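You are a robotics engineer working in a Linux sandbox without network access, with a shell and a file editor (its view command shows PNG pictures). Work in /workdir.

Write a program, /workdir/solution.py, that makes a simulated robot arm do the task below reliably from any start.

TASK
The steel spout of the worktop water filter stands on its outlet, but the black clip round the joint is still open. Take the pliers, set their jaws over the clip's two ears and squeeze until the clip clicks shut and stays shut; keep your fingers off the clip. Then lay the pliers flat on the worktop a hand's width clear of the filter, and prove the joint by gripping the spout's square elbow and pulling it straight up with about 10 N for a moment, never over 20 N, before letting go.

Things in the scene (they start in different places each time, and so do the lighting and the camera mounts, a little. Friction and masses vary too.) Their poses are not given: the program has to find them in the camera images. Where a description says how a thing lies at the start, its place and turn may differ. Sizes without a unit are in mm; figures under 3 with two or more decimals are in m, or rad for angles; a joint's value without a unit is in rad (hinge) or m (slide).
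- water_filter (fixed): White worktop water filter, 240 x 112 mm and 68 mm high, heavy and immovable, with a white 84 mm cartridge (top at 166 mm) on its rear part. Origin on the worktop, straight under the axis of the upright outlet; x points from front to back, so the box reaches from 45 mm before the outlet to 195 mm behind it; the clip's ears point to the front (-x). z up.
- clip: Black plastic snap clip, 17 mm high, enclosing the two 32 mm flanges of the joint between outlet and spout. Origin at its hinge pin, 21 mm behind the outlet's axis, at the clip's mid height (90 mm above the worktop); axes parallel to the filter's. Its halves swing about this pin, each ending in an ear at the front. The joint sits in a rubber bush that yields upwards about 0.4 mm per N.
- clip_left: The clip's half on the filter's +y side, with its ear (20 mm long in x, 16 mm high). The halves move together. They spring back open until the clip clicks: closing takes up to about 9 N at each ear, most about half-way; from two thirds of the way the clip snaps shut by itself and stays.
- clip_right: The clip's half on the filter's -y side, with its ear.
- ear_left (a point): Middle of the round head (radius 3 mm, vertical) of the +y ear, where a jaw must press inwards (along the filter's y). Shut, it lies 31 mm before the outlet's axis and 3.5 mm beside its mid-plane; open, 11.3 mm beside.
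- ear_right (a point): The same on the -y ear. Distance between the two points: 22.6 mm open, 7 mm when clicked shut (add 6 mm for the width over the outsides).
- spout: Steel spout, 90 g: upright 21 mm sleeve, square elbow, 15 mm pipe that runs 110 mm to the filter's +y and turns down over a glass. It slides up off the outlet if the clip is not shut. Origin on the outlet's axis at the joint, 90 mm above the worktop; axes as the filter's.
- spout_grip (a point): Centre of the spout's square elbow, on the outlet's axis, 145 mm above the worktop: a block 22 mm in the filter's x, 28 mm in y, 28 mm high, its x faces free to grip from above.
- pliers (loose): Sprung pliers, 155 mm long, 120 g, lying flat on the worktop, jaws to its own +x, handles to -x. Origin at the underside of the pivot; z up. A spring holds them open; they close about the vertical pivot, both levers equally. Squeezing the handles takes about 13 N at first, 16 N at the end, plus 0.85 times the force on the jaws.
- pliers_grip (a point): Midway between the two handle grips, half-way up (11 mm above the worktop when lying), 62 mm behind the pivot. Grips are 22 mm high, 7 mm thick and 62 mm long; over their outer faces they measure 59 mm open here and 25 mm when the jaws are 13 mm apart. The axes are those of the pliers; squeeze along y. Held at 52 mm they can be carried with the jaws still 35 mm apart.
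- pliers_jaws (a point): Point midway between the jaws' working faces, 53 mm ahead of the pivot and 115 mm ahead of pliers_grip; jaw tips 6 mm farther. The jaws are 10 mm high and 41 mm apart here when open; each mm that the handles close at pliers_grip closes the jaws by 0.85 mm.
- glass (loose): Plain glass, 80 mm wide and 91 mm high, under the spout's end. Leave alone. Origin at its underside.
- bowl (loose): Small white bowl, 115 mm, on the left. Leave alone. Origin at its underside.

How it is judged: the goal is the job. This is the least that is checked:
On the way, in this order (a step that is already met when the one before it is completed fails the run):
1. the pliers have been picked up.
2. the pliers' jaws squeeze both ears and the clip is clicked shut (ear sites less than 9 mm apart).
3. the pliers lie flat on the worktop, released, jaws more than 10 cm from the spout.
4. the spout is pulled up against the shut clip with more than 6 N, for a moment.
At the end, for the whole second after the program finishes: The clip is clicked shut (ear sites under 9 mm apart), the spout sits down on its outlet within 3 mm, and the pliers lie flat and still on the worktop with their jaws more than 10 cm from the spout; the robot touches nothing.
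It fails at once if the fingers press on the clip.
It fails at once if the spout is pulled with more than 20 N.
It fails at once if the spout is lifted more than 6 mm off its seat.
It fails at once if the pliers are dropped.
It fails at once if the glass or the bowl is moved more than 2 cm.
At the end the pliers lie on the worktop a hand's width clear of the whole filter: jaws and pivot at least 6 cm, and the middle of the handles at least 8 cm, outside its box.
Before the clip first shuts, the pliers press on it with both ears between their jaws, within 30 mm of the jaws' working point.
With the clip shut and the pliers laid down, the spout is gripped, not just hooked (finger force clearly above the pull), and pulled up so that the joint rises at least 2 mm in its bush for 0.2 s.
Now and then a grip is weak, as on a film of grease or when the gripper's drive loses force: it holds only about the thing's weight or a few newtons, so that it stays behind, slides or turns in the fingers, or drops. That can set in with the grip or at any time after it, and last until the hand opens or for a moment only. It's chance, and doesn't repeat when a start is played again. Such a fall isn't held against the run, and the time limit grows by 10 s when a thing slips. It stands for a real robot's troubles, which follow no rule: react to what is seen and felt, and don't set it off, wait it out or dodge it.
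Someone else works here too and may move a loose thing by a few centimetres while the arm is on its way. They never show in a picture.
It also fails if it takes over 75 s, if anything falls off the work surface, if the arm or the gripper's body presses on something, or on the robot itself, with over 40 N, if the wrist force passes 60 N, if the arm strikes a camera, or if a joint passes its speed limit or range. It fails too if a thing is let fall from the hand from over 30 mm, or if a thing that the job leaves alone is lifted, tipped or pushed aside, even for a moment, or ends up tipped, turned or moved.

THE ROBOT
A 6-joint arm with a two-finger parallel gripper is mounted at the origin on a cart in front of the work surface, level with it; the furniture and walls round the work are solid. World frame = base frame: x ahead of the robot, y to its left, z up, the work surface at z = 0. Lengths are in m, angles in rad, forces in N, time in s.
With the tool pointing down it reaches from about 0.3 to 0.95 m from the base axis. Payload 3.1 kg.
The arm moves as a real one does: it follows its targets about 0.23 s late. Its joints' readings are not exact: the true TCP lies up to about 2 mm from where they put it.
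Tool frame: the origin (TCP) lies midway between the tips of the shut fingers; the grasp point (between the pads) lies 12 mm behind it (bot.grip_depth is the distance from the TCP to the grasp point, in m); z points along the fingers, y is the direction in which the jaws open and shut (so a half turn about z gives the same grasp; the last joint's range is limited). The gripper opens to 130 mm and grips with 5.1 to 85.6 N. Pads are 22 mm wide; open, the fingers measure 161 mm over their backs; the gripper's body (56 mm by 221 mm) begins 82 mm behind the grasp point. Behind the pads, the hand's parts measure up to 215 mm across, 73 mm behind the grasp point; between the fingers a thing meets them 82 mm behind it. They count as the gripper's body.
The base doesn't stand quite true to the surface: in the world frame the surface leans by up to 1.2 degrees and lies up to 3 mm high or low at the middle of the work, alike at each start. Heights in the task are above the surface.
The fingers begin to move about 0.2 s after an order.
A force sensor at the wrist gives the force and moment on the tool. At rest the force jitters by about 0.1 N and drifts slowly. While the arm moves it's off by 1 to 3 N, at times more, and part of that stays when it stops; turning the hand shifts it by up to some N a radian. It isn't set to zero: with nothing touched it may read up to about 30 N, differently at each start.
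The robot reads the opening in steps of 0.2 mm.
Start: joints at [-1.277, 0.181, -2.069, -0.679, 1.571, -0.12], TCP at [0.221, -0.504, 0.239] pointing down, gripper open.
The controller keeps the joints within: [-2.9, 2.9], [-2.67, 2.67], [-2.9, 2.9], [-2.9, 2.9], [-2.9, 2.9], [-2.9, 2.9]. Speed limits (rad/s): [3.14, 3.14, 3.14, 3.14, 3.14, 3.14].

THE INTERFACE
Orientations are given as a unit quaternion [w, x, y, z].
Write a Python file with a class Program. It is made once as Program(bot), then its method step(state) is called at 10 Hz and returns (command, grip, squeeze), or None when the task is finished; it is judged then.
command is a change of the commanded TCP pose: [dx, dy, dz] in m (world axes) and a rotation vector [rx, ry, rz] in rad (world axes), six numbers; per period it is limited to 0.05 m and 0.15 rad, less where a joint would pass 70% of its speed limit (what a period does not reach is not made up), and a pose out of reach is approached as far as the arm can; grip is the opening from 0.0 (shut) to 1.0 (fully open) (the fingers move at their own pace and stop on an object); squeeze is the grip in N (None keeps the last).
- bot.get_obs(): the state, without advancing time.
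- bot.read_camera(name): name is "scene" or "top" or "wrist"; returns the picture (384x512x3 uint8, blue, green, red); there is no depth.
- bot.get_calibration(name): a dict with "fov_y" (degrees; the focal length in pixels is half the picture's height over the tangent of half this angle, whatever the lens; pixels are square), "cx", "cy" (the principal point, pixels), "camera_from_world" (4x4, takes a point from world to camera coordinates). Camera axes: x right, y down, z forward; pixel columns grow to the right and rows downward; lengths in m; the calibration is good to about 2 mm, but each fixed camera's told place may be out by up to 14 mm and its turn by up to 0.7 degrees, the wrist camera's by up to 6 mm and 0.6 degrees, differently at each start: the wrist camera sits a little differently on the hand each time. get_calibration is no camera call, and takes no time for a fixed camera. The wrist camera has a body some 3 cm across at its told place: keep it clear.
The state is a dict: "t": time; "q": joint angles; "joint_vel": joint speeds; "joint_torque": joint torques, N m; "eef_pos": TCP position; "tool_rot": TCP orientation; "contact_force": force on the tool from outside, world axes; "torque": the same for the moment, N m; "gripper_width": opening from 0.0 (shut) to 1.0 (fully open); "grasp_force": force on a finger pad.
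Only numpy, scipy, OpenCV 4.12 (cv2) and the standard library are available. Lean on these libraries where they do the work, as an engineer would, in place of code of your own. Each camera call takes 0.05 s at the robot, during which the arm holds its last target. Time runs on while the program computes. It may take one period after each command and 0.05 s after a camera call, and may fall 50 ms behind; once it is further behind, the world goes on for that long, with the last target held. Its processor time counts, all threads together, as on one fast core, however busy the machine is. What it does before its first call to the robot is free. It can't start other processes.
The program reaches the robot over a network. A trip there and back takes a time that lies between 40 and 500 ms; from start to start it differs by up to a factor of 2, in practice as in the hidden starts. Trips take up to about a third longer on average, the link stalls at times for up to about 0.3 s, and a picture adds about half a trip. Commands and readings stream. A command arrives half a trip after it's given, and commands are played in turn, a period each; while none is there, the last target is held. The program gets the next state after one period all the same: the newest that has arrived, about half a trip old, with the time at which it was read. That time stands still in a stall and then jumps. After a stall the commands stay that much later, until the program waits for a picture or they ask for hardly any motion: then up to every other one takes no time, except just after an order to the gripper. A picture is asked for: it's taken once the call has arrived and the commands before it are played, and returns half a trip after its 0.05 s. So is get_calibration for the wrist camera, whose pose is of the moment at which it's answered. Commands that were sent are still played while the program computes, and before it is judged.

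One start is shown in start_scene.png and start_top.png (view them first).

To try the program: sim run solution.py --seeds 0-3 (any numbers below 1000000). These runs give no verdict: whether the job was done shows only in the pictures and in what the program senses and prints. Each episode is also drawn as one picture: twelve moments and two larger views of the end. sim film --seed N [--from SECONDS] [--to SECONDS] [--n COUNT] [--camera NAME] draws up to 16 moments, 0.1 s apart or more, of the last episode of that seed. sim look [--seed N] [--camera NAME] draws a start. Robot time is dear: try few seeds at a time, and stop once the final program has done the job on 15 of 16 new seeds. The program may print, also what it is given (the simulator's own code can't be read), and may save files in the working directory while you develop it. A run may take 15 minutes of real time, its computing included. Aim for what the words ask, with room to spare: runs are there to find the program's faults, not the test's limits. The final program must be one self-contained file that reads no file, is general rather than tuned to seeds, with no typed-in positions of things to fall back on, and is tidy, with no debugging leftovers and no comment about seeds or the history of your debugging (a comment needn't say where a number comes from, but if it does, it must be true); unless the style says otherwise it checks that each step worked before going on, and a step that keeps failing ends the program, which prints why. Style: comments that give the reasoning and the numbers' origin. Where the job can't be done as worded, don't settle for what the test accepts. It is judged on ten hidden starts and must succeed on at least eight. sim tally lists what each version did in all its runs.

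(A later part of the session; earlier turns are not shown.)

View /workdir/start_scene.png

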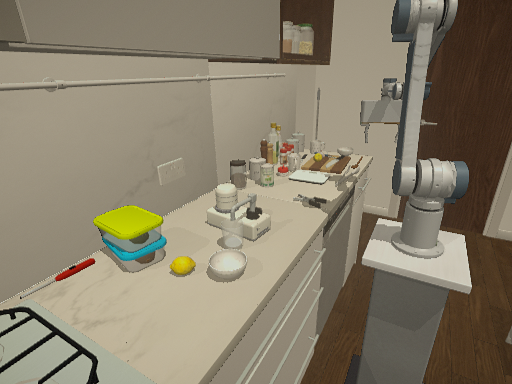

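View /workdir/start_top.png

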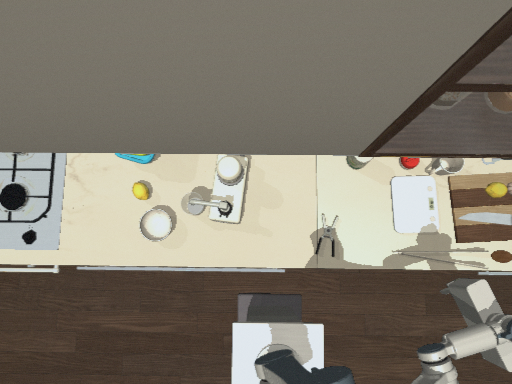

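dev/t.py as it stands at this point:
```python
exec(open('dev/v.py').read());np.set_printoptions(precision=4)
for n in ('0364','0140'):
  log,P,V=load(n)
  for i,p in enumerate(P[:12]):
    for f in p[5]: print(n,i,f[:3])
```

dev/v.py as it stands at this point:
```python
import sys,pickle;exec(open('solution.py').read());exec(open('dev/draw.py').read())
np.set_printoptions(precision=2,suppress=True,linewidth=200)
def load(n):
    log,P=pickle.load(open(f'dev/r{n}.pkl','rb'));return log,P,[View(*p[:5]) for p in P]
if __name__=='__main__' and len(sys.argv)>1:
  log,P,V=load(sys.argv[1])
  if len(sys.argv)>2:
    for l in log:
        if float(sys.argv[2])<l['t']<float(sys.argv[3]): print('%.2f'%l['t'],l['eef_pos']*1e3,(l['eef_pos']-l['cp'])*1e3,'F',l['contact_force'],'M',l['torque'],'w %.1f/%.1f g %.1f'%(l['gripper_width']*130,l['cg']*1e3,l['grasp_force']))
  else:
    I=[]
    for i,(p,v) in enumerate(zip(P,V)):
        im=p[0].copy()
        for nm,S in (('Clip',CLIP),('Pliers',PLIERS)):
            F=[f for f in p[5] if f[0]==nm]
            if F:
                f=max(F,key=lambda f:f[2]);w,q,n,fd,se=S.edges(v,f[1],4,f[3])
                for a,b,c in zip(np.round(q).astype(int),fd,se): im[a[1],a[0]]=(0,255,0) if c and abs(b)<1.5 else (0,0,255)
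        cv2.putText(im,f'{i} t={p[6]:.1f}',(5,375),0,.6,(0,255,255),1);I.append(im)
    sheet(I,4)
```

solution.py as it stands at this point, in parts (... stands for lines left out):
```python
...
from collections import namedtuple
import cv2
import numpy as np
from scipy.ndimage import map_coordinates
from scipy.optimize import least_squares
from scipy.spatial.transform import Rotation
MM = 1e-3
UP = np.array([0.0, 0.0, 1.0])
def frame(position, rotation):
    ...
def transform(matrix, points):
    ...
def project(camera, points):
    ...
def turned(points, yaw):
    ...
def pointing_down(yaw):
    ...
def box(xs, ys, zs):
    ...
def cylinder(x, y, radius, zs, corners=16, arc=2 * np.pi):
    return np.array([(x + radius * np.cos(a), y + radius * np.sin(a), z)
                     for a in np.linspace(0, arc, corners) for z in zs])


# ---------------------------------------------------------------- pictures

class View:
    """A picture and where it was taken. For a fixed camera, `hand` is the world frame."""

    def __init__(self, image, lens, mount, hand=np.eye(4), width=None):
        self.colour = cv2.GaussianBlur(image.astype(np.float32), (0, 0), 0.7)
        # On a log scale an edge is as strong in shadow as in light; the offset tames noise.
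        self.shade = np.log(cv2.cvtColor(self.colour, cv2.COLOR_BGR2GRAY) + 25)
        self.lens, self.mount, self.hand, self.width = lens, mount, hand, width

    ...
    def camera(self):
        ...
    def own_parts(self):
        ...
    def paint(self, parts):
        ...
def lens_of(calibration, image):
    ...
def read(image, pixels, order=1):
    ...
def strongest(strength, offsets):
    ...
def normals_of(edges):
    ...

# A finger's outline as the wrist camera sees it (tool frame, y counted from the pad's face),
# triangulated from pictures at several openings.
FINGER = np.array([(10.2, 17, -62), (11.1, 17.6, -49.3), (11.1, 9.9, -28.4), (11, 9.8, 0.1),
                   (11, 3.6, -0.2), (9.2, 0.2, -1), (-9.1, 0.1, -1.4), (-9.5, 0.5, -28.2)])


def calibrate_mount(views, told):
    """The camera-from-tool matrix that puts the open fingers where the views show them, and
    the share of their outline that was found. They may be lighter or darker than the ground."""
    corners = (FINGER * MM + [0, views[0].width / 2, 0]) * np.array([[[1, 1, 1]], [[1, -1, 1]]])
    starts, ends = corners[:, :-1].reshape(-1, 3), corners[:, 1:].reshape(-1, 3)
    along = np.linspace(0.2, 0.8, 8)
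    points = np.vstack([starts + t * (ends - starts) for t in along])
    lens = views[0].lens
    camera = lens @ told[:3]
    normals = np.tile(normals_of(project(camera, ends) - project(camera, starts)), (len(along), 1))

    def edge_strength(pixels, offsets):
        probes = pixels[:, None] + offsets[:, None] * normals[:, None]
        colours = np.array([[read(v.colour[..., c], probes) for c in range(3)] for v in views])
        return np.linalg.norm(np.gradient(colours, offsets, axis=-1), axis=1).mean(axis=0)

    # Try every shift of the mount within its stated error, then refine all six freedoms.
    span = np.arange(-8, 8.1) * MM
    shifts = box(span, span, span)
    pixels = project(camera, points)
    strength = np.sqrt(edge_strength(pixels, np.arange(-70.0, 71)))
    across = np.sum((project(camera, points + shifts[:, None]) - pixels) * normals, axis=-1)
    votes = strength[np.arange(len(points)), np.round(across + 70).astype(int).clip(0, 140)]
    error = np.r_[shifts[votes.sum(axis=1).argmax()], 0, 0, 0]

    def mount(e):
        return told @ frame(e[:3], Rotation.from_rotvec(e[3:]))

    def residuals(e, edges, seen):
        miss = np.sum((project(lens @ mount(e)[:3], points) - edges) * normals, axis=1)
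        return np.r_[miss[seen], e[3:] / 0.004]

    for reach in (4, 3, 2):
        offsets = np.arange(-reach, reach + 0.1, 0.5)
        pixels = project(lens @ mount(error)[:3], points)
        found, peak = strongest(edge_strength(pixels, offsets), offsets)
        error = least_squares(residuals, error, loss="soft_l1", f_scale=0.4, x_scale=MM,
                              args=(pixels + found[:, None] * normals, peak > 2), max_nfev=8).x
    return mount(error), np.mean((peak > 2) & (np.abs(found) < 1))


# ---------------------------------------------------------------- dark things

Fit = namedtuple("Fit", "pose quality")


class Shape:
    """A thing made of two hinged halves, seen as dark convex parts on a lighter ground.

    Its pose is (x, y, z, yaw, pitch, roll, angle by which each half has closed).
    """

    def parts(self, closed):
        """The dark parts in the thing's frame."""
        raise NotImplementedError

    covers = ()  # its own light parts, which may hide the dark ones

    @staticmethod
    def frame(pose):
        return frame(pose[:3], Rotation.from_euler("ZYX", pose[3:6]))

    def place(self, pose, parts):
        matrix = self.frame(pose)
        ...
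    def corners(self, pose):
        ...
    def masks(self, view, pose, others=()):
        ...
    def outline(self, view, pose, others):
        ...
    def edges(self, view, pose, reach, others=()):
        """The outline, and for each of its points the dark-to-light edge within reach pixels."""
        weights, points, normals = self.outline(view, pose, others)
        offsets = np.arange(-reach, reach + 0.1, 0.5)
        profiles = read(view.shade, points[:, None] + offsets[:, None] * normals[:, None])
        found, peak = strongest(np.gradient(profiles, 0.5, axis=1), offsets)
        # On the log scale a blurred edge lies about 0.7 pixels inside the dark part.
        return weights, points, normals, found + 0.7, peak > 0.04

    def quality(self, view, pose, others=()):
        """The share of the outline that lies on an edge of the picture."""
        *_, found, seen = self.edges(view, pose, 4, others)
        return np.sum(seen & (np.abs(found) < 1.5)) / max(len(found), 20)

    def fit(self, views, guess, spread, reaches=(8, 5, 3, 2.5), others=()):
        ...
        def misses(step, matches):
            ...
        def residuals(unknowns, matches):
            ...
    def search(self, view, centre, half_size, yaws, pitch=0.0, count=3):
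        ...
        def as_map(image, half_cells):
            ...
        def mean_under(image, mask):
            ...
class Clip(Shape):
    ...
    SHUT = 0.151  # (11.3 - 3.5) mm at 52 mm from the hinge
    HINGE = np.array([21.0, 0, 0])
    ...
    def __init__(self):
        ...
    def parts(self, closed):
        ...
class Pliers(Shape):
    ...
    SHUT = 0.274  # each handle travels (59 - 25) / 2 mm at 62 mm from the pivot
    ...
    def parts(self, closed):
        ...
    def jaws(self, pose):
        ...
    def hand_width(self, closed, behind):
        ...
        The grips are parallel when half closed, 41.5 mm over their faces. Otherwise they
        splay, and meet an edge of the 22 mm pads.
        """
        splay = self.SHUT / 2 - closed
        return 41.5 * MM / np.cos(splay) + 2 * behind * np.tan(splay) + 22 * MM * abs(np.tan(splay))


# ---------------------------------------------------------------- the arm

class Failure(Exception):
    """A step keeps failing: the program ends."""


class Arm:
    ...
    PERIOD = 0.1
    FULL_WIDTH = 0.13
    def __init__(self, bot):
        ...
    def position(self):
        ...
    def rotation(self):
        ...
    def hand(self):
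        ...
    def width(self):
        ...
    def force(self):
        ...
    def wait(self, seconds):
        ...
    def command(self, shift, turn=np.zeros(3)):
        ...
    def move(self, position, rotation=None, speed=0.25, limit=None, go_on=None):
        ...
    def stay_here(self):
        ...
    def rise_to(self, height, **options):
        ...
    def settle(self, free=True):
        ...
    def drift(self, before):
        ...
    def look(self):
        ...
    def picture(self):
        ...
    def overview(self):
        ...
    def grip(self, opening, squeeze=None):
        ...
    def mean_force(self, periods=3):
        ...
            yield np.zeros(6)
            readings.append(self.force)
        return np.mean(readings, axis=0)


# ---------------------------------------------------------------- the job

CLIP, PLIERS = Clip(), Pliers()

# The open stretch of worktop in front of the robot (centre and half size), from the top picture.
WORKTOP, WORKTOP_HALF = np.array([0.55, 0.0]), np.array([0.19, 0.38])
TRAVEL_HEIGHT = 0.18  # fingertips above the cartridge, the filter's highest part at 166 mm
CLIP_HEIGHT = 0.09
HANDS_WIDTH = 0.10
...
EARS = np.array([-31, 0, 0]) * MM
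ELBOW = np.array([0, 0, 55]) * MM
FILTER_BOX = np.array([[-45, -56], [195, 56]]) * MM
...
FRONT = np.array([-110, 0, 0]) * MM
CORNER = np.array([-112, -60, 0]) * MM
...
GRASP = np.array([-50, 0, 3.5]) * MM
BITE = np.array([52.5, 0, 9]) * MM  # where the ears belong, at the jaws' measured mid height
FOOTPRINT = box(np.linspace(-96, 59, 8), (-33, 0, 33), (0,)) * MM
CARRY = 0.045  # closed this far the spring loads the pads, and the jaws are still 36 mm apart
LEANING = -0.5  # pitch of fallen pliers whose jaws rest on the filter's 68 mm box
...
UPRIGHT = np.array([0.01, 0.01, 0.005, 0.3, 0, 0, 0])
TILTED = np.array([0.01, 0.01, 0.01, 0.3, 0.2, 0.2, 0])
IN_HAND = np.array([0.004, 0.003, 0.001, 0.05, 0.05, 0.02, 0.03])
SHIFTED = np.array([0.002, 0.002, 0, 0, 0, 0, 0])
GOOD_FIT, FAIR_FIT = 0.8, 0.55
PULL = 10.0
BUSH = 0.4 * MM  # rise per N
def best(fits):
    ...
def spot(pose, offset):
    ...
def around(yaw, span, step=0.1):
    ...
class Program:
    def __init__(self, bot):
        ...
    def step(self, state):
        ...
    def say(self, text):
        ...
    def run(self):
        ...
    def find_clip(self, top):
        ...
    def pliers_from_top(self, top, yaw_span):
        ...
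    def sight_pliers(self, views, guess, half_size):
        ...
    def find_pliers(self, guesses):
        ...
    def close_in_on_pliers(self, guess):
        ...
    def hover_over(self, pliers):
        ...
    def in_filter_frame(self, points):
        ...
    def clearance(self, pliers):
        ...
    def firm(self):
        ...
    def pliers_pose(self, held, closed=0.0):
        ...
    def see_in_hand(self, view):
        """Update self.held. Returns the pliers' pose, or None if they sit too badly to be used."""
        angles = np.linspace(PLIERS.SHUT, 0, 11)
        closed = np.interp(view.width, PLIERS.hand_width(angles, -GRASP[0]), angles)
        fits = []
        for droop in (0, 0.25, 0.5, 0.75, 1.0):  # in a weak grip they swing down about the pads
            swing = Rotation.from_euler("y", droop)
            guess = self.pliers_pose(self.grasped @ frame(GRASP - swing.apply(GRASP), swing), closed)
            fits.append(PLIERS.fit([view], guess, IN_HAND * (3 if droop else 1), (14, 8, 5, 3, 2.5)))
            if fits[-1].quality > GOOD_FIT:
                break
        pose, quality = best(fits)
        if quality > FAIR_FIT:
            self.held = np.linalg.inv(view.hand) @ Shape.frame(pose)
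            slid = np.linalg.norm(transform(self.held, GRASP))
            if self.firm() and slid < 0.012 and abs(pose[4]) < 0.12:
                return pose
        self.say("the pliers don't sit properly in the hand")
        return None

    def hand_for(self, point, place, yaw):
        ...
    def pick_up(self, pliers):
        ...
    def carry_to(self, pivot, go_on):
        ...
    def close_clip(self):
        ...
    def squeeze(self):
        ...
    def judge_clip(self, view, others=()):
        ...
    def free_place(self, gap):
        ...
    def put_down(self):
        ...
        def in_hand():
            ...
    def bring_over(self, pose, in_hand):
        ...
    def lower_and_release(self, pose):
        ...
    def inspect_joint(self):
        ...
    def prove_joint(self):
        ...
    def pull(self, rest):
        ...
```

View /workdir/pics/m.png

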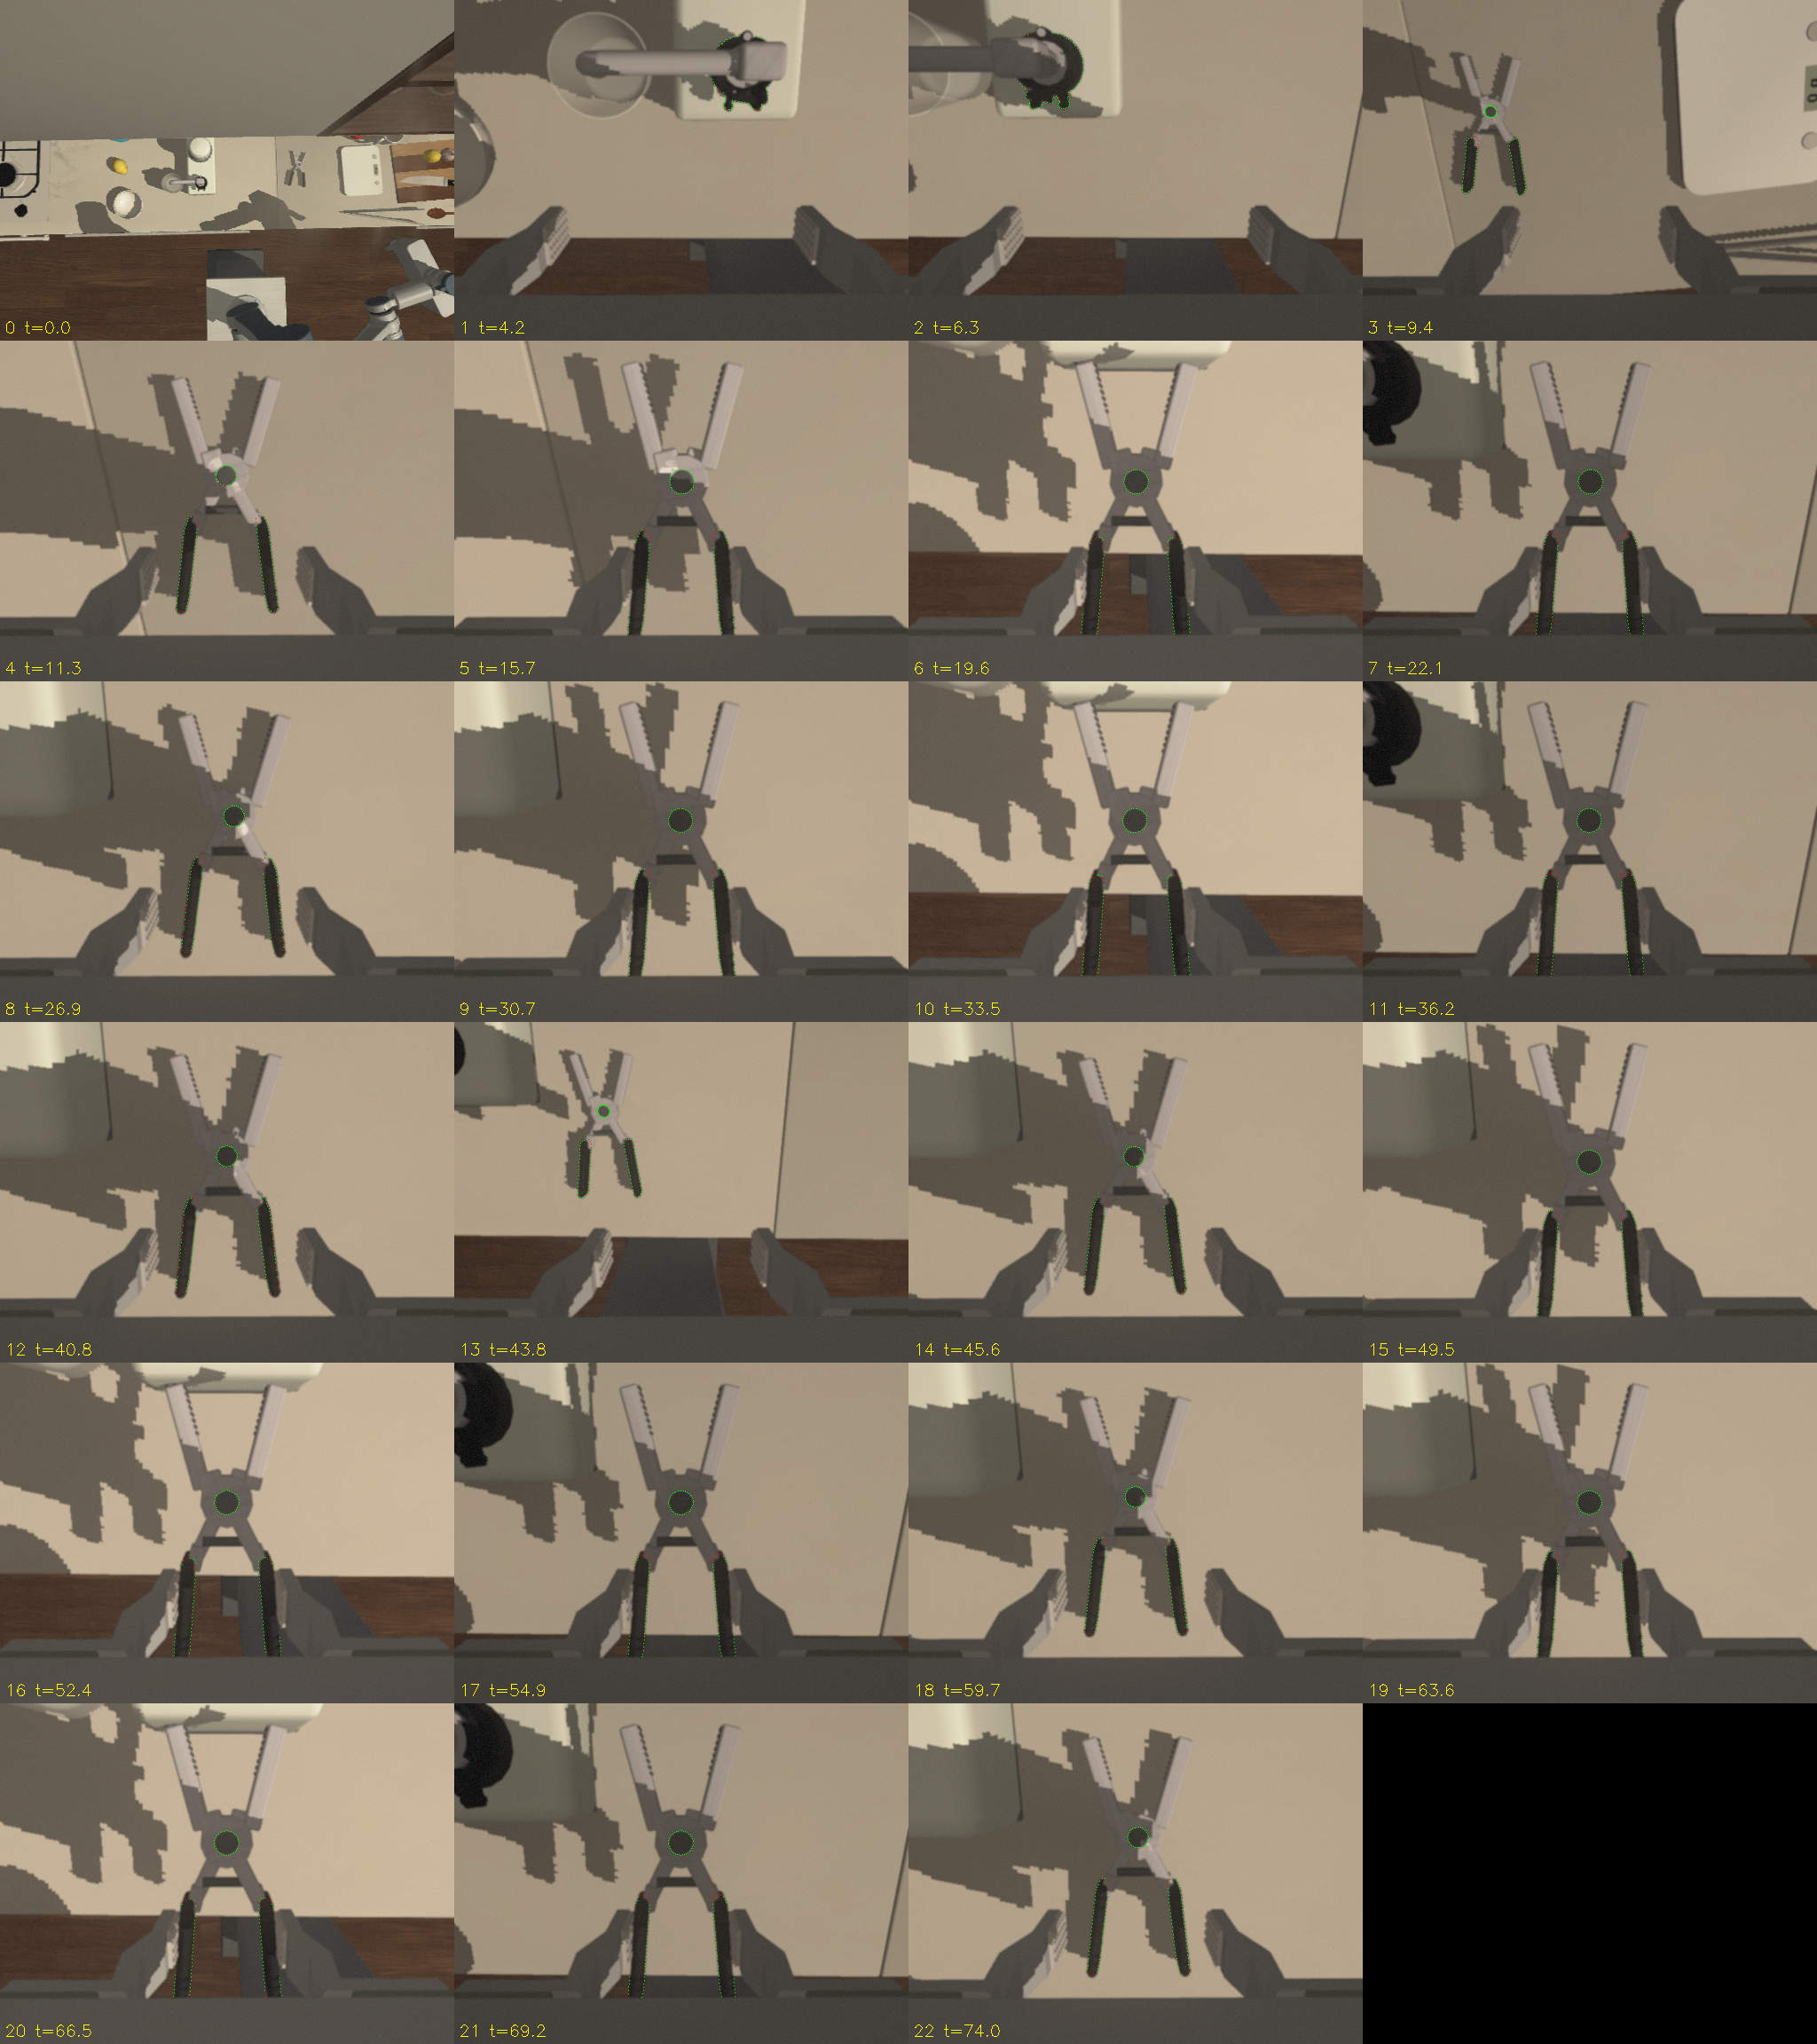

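```bash
cd /workdir; python3 - <<'E'
s=open('solution.py').read()
def rep(a,b):
    global s
    assert s.count(a)==1,a
    s=s.replace(a,b)
rep("""        # On a log scale an edge is as strong in shadow as in light; the offset tames noise.
        self.shade = np.log(cv2.cvtColor(self.colour, cv2.COLOR_BGR2GRAY) + 25)""","""        self.grey = cv2.cvtColor(self.colour, cv2.COLOR_BGR2GRAY)
        self.shade = shade_of(self.grey)""")
rep("class View:",'''def shade_of(grey):
    """On a log scale an edge is as strong in shadow as in light; the offset tames noise."""
    return np.log(grey + 25)


class View:''')
a=s.index("        profiles = read(view.shade");b=s.index("    def quality(")
s=s[:a]+'''        profiles = read(view.grey, points[:, None] + offsets[:, None] * normals[:, None])
        slopes = np.gradient([shade_of(profiles), profiles], 0.5, axis=2)
        steel = weights[:, :self.steel_corners].any(axis=1)
        slopes[:, steel] = np.abs(slopes[:, steel])
        # The log scale picks the edge but shifts it to the dark side, so the grey levels place it.
        rough, peak = strongest(slopes[0], offsets)
        weight = np.maximum(slopes[1], 1e-3) ** 2 * (np.abs(offsets - rough[:, None]) < 2.3)
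        return weights, points, normals, weight @ offsets / weight.sum(axis=1), peak > 0.03

'''+s[b:]
rep("        offsets = np.arange(-reach, reach + 0.1, 0.5)\n        profiles","        offsets = np.arange(-reach - 1, reach + 1.1, 0.5)\n        profiles")
rep("    covers = ()  # its own light parts, which may hide the dark ones\n","    covers = ()  # its own light parts, which may hide the dark ones\n    steel_corners = 0  # so many of the first corners are of parts that may be light or dark\n")
rep("# ---------------------------------------------------------------- the arm",'''class HeldPliers(Pliers):
    """With the tops of the steel jaws, which show best how the pliers sit in the hand."""
    steel_corners = 8
    covers = (cylinder(0, 0, 27, (14,), arc=np.pi)[:, [1, 0, 2]] * [0.6, 1, 1] + [12, 0, 0],)

    def parts(self, closed):
        jaw = turned(box((18, 58.6), (7, 14.6), (14,)), self.SHUT - closed)
        return [jaw, jaw * [1, -1, 1]] + super().parts(closed)


# ---------------------------------------------------------------- the arm''')
rep("(cylinder(0, 0, 27, (14,), arc=np.pi)[:, [1, 0, 2]] * [0.6, 1, 1] + [12, 0, 0],)","(box((11, 20), (-22, 22), (14,)),)")
a=s.index("FINGER = ");b=s.index("\n\ndef calibrate_mount")
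s=s[:a]+'''FINGER = np.array([(10.2, 17, -64.6), (11.1, 17.6, -51.9), (11.1, 9.9, -31), (11, 9.8, -2.5),
                   (11, 3.6, -2.8), (9.2, 0.2, -3.6), (-9.1, 0.1, -4), (-9.5, 0.5, -30.8)])
'''+s[b:]
rep("CLIP, PLIERS = Clip(), Pliers()","CLIP, PLIERS, HELD_PLIERS = Clip(), Pliers(), HeldPliers()")
rep("fits.append(PLIERS.fit([view], guess, IN_HAND","fits.append(HELD_PLIERS.fit([view], guess, IN_HAND")
open('solution.py','w').write(s)
E
sed -i "s/('Pliers',PLIERS))/('Pliers',PLIERS),('HeldPliers',HELD_PLIERS))/" dev/v.py
cat > dev/t.py <<'E'
exec(open('dev/v.py').read());np.set_printoptions(precision=4);I=[]
for n in ('9920','0364','0140'):
  log,P,V=load(n)
  c=np.r_[P[1][5][0][1][:6],0];print(n,'clip',CLIP.fit(V[1:3],c,UPRIGHT))
  for i,(p,v) in enumerate(zip(P[:16],V)):
    F=[f for f in p[5] if f[0]=='Pliers']
    if not F: continue
    g=max(F,key=lambda f:f[2])[1]
    if v.width>.07: print(n,i,'lying',*PLIERS.fit([v],g,UPRIGHT))
    else:
        M=v.hand@np.linalg.inv(frame(GRASP,pointing_down(0)));g=np.r_[M[:3,3],Rotation.from_matrix(M[:3,:3]).as_euler('ZYX'),g[6]]
        f=HELD_PLIERS.fit([v],g,IN_HAND,(14,8,5,3,2.5));H=np.linalg.inv(v.hand)@Shape.frame(f.pose)
        print(n,i,'   held',f.pose[4:],round(f.quality,2),transform(H,BITE)*1e3,transform(H,GRASP)*1e3);I.append(draw(v,HELD_PLIERS,f.pose,2,size=(160,360)))
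sheet(I[:2]+I[4:5]+I[7:16],6)
E
python3 dev/t.py
```

View /workdir/pics/m.png

```text
9920 clip Fit(pose=array([ 0.6488,  0.0104,  0.0882, -0.3014,  0.    ,  0.    ,  0.    ]), quality=np.float64(0.6935483870967742))
9920 3 lying [ 0.5716 -0.2308 -0.0058 -0.0401  0.      0.      0.    ] 0.9682539682539683
9920 4 lying [ 0.573  -0.2303 -0.0043 -0.0418  0.      0.      0.    ] 0.9455782312925171
9920 5    held [0.0088 0.0053 0.0386] 0.89 [103.7858  -0.2943  -3.4978] [ 1.2418 -0.0853  1.1052]
9920 6    held [0.015  0.0052 0.0386] 0.91 [103.7227  -0.2231  -2.7647] [ 1.1528 -0.0765  1.2219]
9920 7    held [-0.0009  0.0064  0.0407] 0.94 [104.3825  -0.2438  -5.6836] [ 1.8874 -0.072  -0.0966]
9920 8    held [-0.001   0.0053  0.0399] 0.88 [104.2963  -0.2557  -5.4715] [ 1.8019 -0.0777  0.1282]
9920 9    held [-0.0071  0.0137  0.2597] 0.85 [108.9251  -0.5645  -6.594 ] [ 6.4645 -0.0753 -0.4226]
9920 10    held [-0.0006  0.0114  0.0957] 0.86 [105.7599  -0.3386  -5.6213] [ 3.2658 -0.0928 -0.0181]
9920 11    held [0.0133 0.0068 0.0948] 0.91 [105.2448  -0.3077  -3.0819] [ 2.6807 -0.1015  1.0484]
0364 clip Fit(pose=array([ 0.5743,  0.0877,  0.0899, -0.2527,  0.    ,  0.    ,  0.    ]), quality=np.float64(0.8870967741935484))
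0364 3 lying [ 0.606  -0.2872 -0.0069  0.027   0.      0.      0.    ] 0.957983193277311
0364 4 lying [ 0.6057 -0.286  -0.0057  0.0266  0.      0.      0.    ] 0.9548387096774194
0364 5    held [0.0009 0.0033 0.0411] 0.83 [104.4096  -0.222   -5.482 ] [ 1.9059 -0.143  -0.0511]
0364 6    held [0.0111 0.006  0.0403] 0.88 [104.182   -0.2399  -4.4336] [ 1.6279 -0.1344 -0.0573]
0364 7    held [0.0117 0.0126 0.0402] 0.86 [104.2013  -0.2349  -4.7018] [ 1.6439 -0.1558 -0.4055]
0364 8    held [0.0092 0.0099 0.0406] 0.85 [104.4311  -0.2042  -5.2017] [ 1.887  -0.1256 -0.5964]
0364 9    held [0.0059 0.003  0.0407] 0.87 [104.3918  -0.1621  -5.4237] [ 1.861  -0.1208 -0.531 ]
0364 10 lying [ 0.4887 -0.1111 -0.0019 -0.2555  0.      0.      0.    ] 0.9506172839506173
0140 clip Fit(pose=array([0.5339, 0.1661, 0.0901, 0.0023, 0.    , 0.    , 0.    ]), quality=np.float64(0.8307692307692308))
0140 3 lying [ 0.5836 -0.2192 -0.0049 -0.1517  0.      0.      0.    ] 0.957983193277311
0140 4 lying [ 0.5827 -0.2185 -0.0043 -0.1502  0.      0.      0.    ] 0.95625
0140 5    held [0.0055 0.0023 0.0366] 0.9 [103.1638   1.3548  -4.9371] [0.6432 0.0743 0.0009]
0140 6    held [0.0963 0.0158 0.0487] 0.66 [103.198   -0.0994  -3.5727] [ 0.6436 -0.0435 -7.9411]
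0140 7    held [0.0706 0.0169 0.0468] 0.65 [103.617   -0.2064  -5.4382] [ 0.9844 -0.1006 -7.1796]
0140 8 lying [ 0.4836  0.0422  0.0002 -0.0041  0.      0.      0.    ] 0.9518072289156626
0140 9    held [0.053  0.0204 0.0464] 0.65 [104.4108  -1.4249  -4.0457] [ 1.77   -0.2633 -3.9478]
0140 10    held [0.1022 0.0145 0.0507] 0.67 [103.8123  -1.3854  -1.6607] [ 1.2928 -0.179  -6.64  ]
0140 11    held [0.0716 0.0223 0.0463] 0.69 [104.0144  -1.5734  -2.5463] [ 1.3917 -0.2858 -4.3925]
0140 12 lying [0.484  0.0457 0.     0.0056 0.     0.     0.    ] 0.9518072289156626
0140 13 lying [ 0.4848  0.0448 -0.0012  0.0051  0.      0.      0.    ] 0.9583333333333334
0140 14 lying [ 0.4841  0.0458 -0.0002  0.0065  0.      0.      0.    ] 0.96875
0140 15    held [0.0523 0.0218 0.0454] 0.65 [103.9677  -1.1461  -3.8924] [ 1.3244 -0.236  -3.7198]
```

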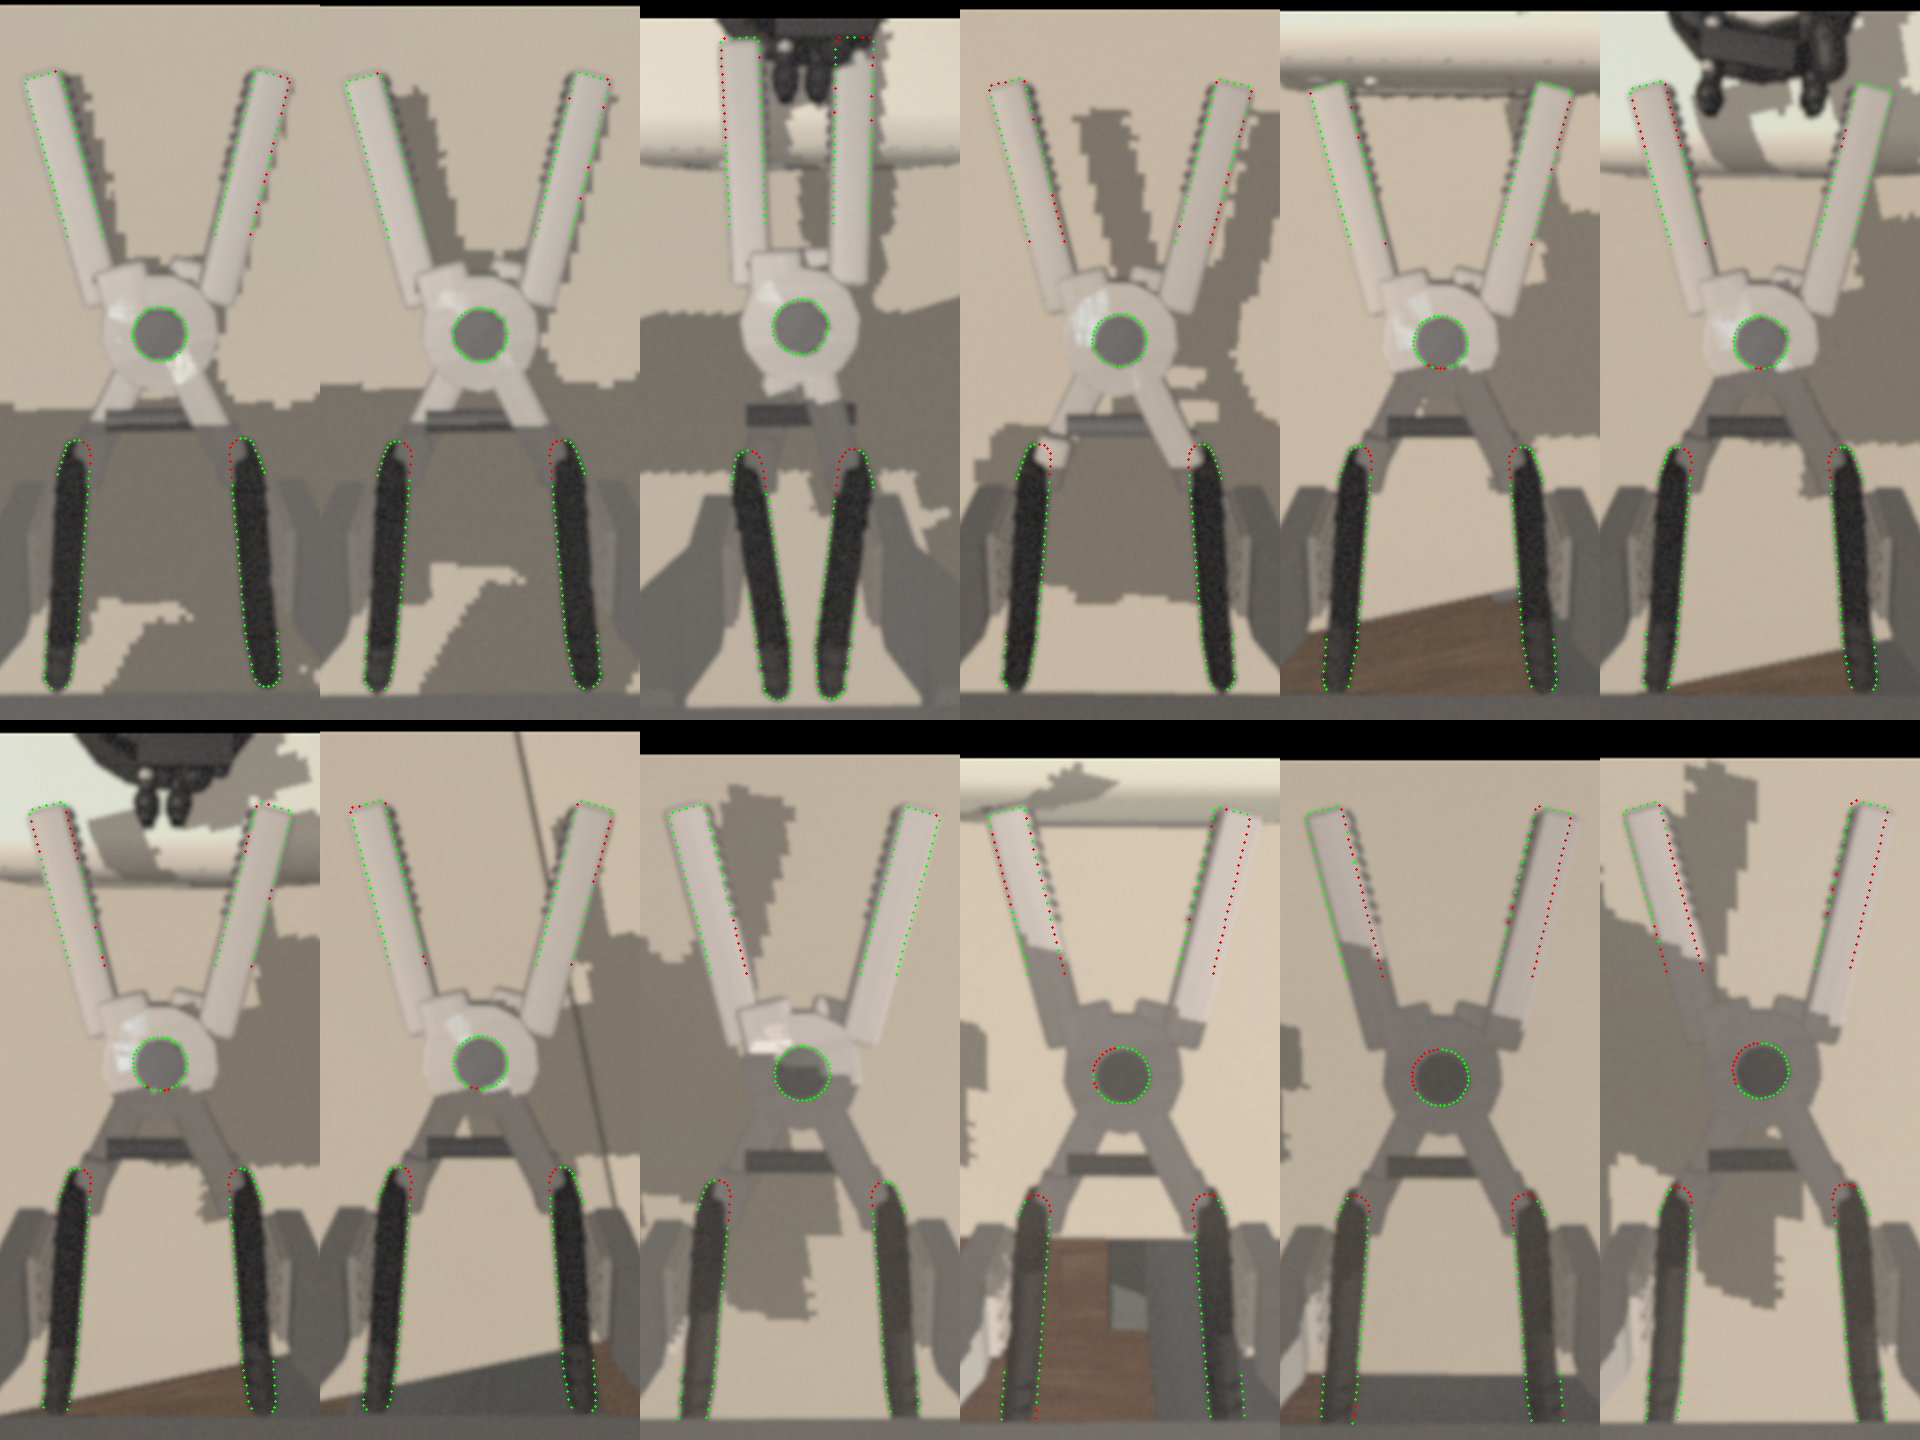

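```bash
cd /workdir; sed -i "s/frame(GRASP,pointing_down(0))/frame(GRASP-[.0008+.021*g[6],0,0],pointing_down(0))/; s/(14,8,5,3,2.5)/(5,3,3,2.5)/" dev/t.py; python3 dev/t.py | grep held
```

View /workdir/pics/m.png

```text
9920 5    held [0.0097 0.0056 0.0387] 0.89 [103.7904  -0.3192  -3.4021] [ 1.2423 -0.0929  1.1073]
9920 6    held [0.0157 0.0057 0.0387] 0.91 [103.7254  -0.2376  -2.6542] [ 1.1527 -0.0815  1.2583]
9920 7    held [-0.0013  0.0061  0.0408] 0.94 [104.3821  -0.2557  -5.7399] [ 1.8892 -0.0743 -0.1131]
9920 8    held [-0.0009  0.0054  0.0399] 0.88 [104.2967  -0.2556  -5.4581] [ 1.8016 -0.0785  0.1301]
9920 9    held [-0.0073  0.0137  0.2597] 0.85 [108.933   -0.5629  -6.6404] [ 6.4739 -0.0746 -0.444 ]
9920 10    held [-0.0006  0.0112  0.0957] 0.86 [105.7625  -0.3341  -5.6134] [ 3.2684 -0.0888 -0.0101]
9920 11    held [0.0126 0.007  0.0948] 0.91 [105.2494  -0.3094  -3.0972] [ 2.6878 -0.1     1.0955]
0364 5    held [0.0004 0.0046 0.0411] 0.81 [104.4332  -0.2153  -5.4947] [ 1.9322 -0.1444 -0.0141]
0364 6    held [0.0113 0.0053 0.0403] 0.88 [104.1775  -0.2359  -4.4512] [ 1.6224 -0.1214 -0.0989]
0364 7    held [0.0087 0.0094 0.0398] 0.87 [104.2268  -0.2258  -4.7214] [ 1.6829 -0.1352 -0.1117]
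0364 8    held [0.0091 0.0104 0.0405] 0.85 [104.4351  -0.2014  -5.1825] [ 1.8916 -0.1187 -0.5635]
0364 9    held [0.0049 0.0043 0.0409] 0.87 [104.4215  -0.1591  -5.5969] [ 1.896  -0.1176 -0.5945]
0140 5    held [0.0046 0.0025 0.0365] 0.9 [103.1686   1.3487  -4.9717] [0.6528 0.0739 0.0659]
0140 6    held [0.0384 0.0116 0.0411] 0.68 [103.4002  -0.0594  -3.4498] [ 0.7648 -0.1191 -1.8752]
0140 7    held [0.0342 0.0122 0.0422] 0.68 [103.7813  -0.1243  -5.4208] [ 1.1532 -0.1362 -3.4271]
0140 9    held [0.0029 0.0105 0.0415] 0.73 [104.4767  -0.1655  -5.4819] [ 1.963  -0.1352 -0.2447]
0140 10    held [0.0058 0.0078 0.0396] 0.78 [103.9762  -0.2031  -3.8266] [ 1.4467 -0.1365  1.0909]
0140 11    held [0.028  0.0121 0.0429] 0.67 [104.4927  -1.3794  -3.9938] [ 1.8848 -0.286  -1.3626]
0140 15    held [0.0001 0.0095 0.0406] 0.74 [104.0329   0.0903  -5.5934] [ 1.5344 -0.104  -0.069 ]
```

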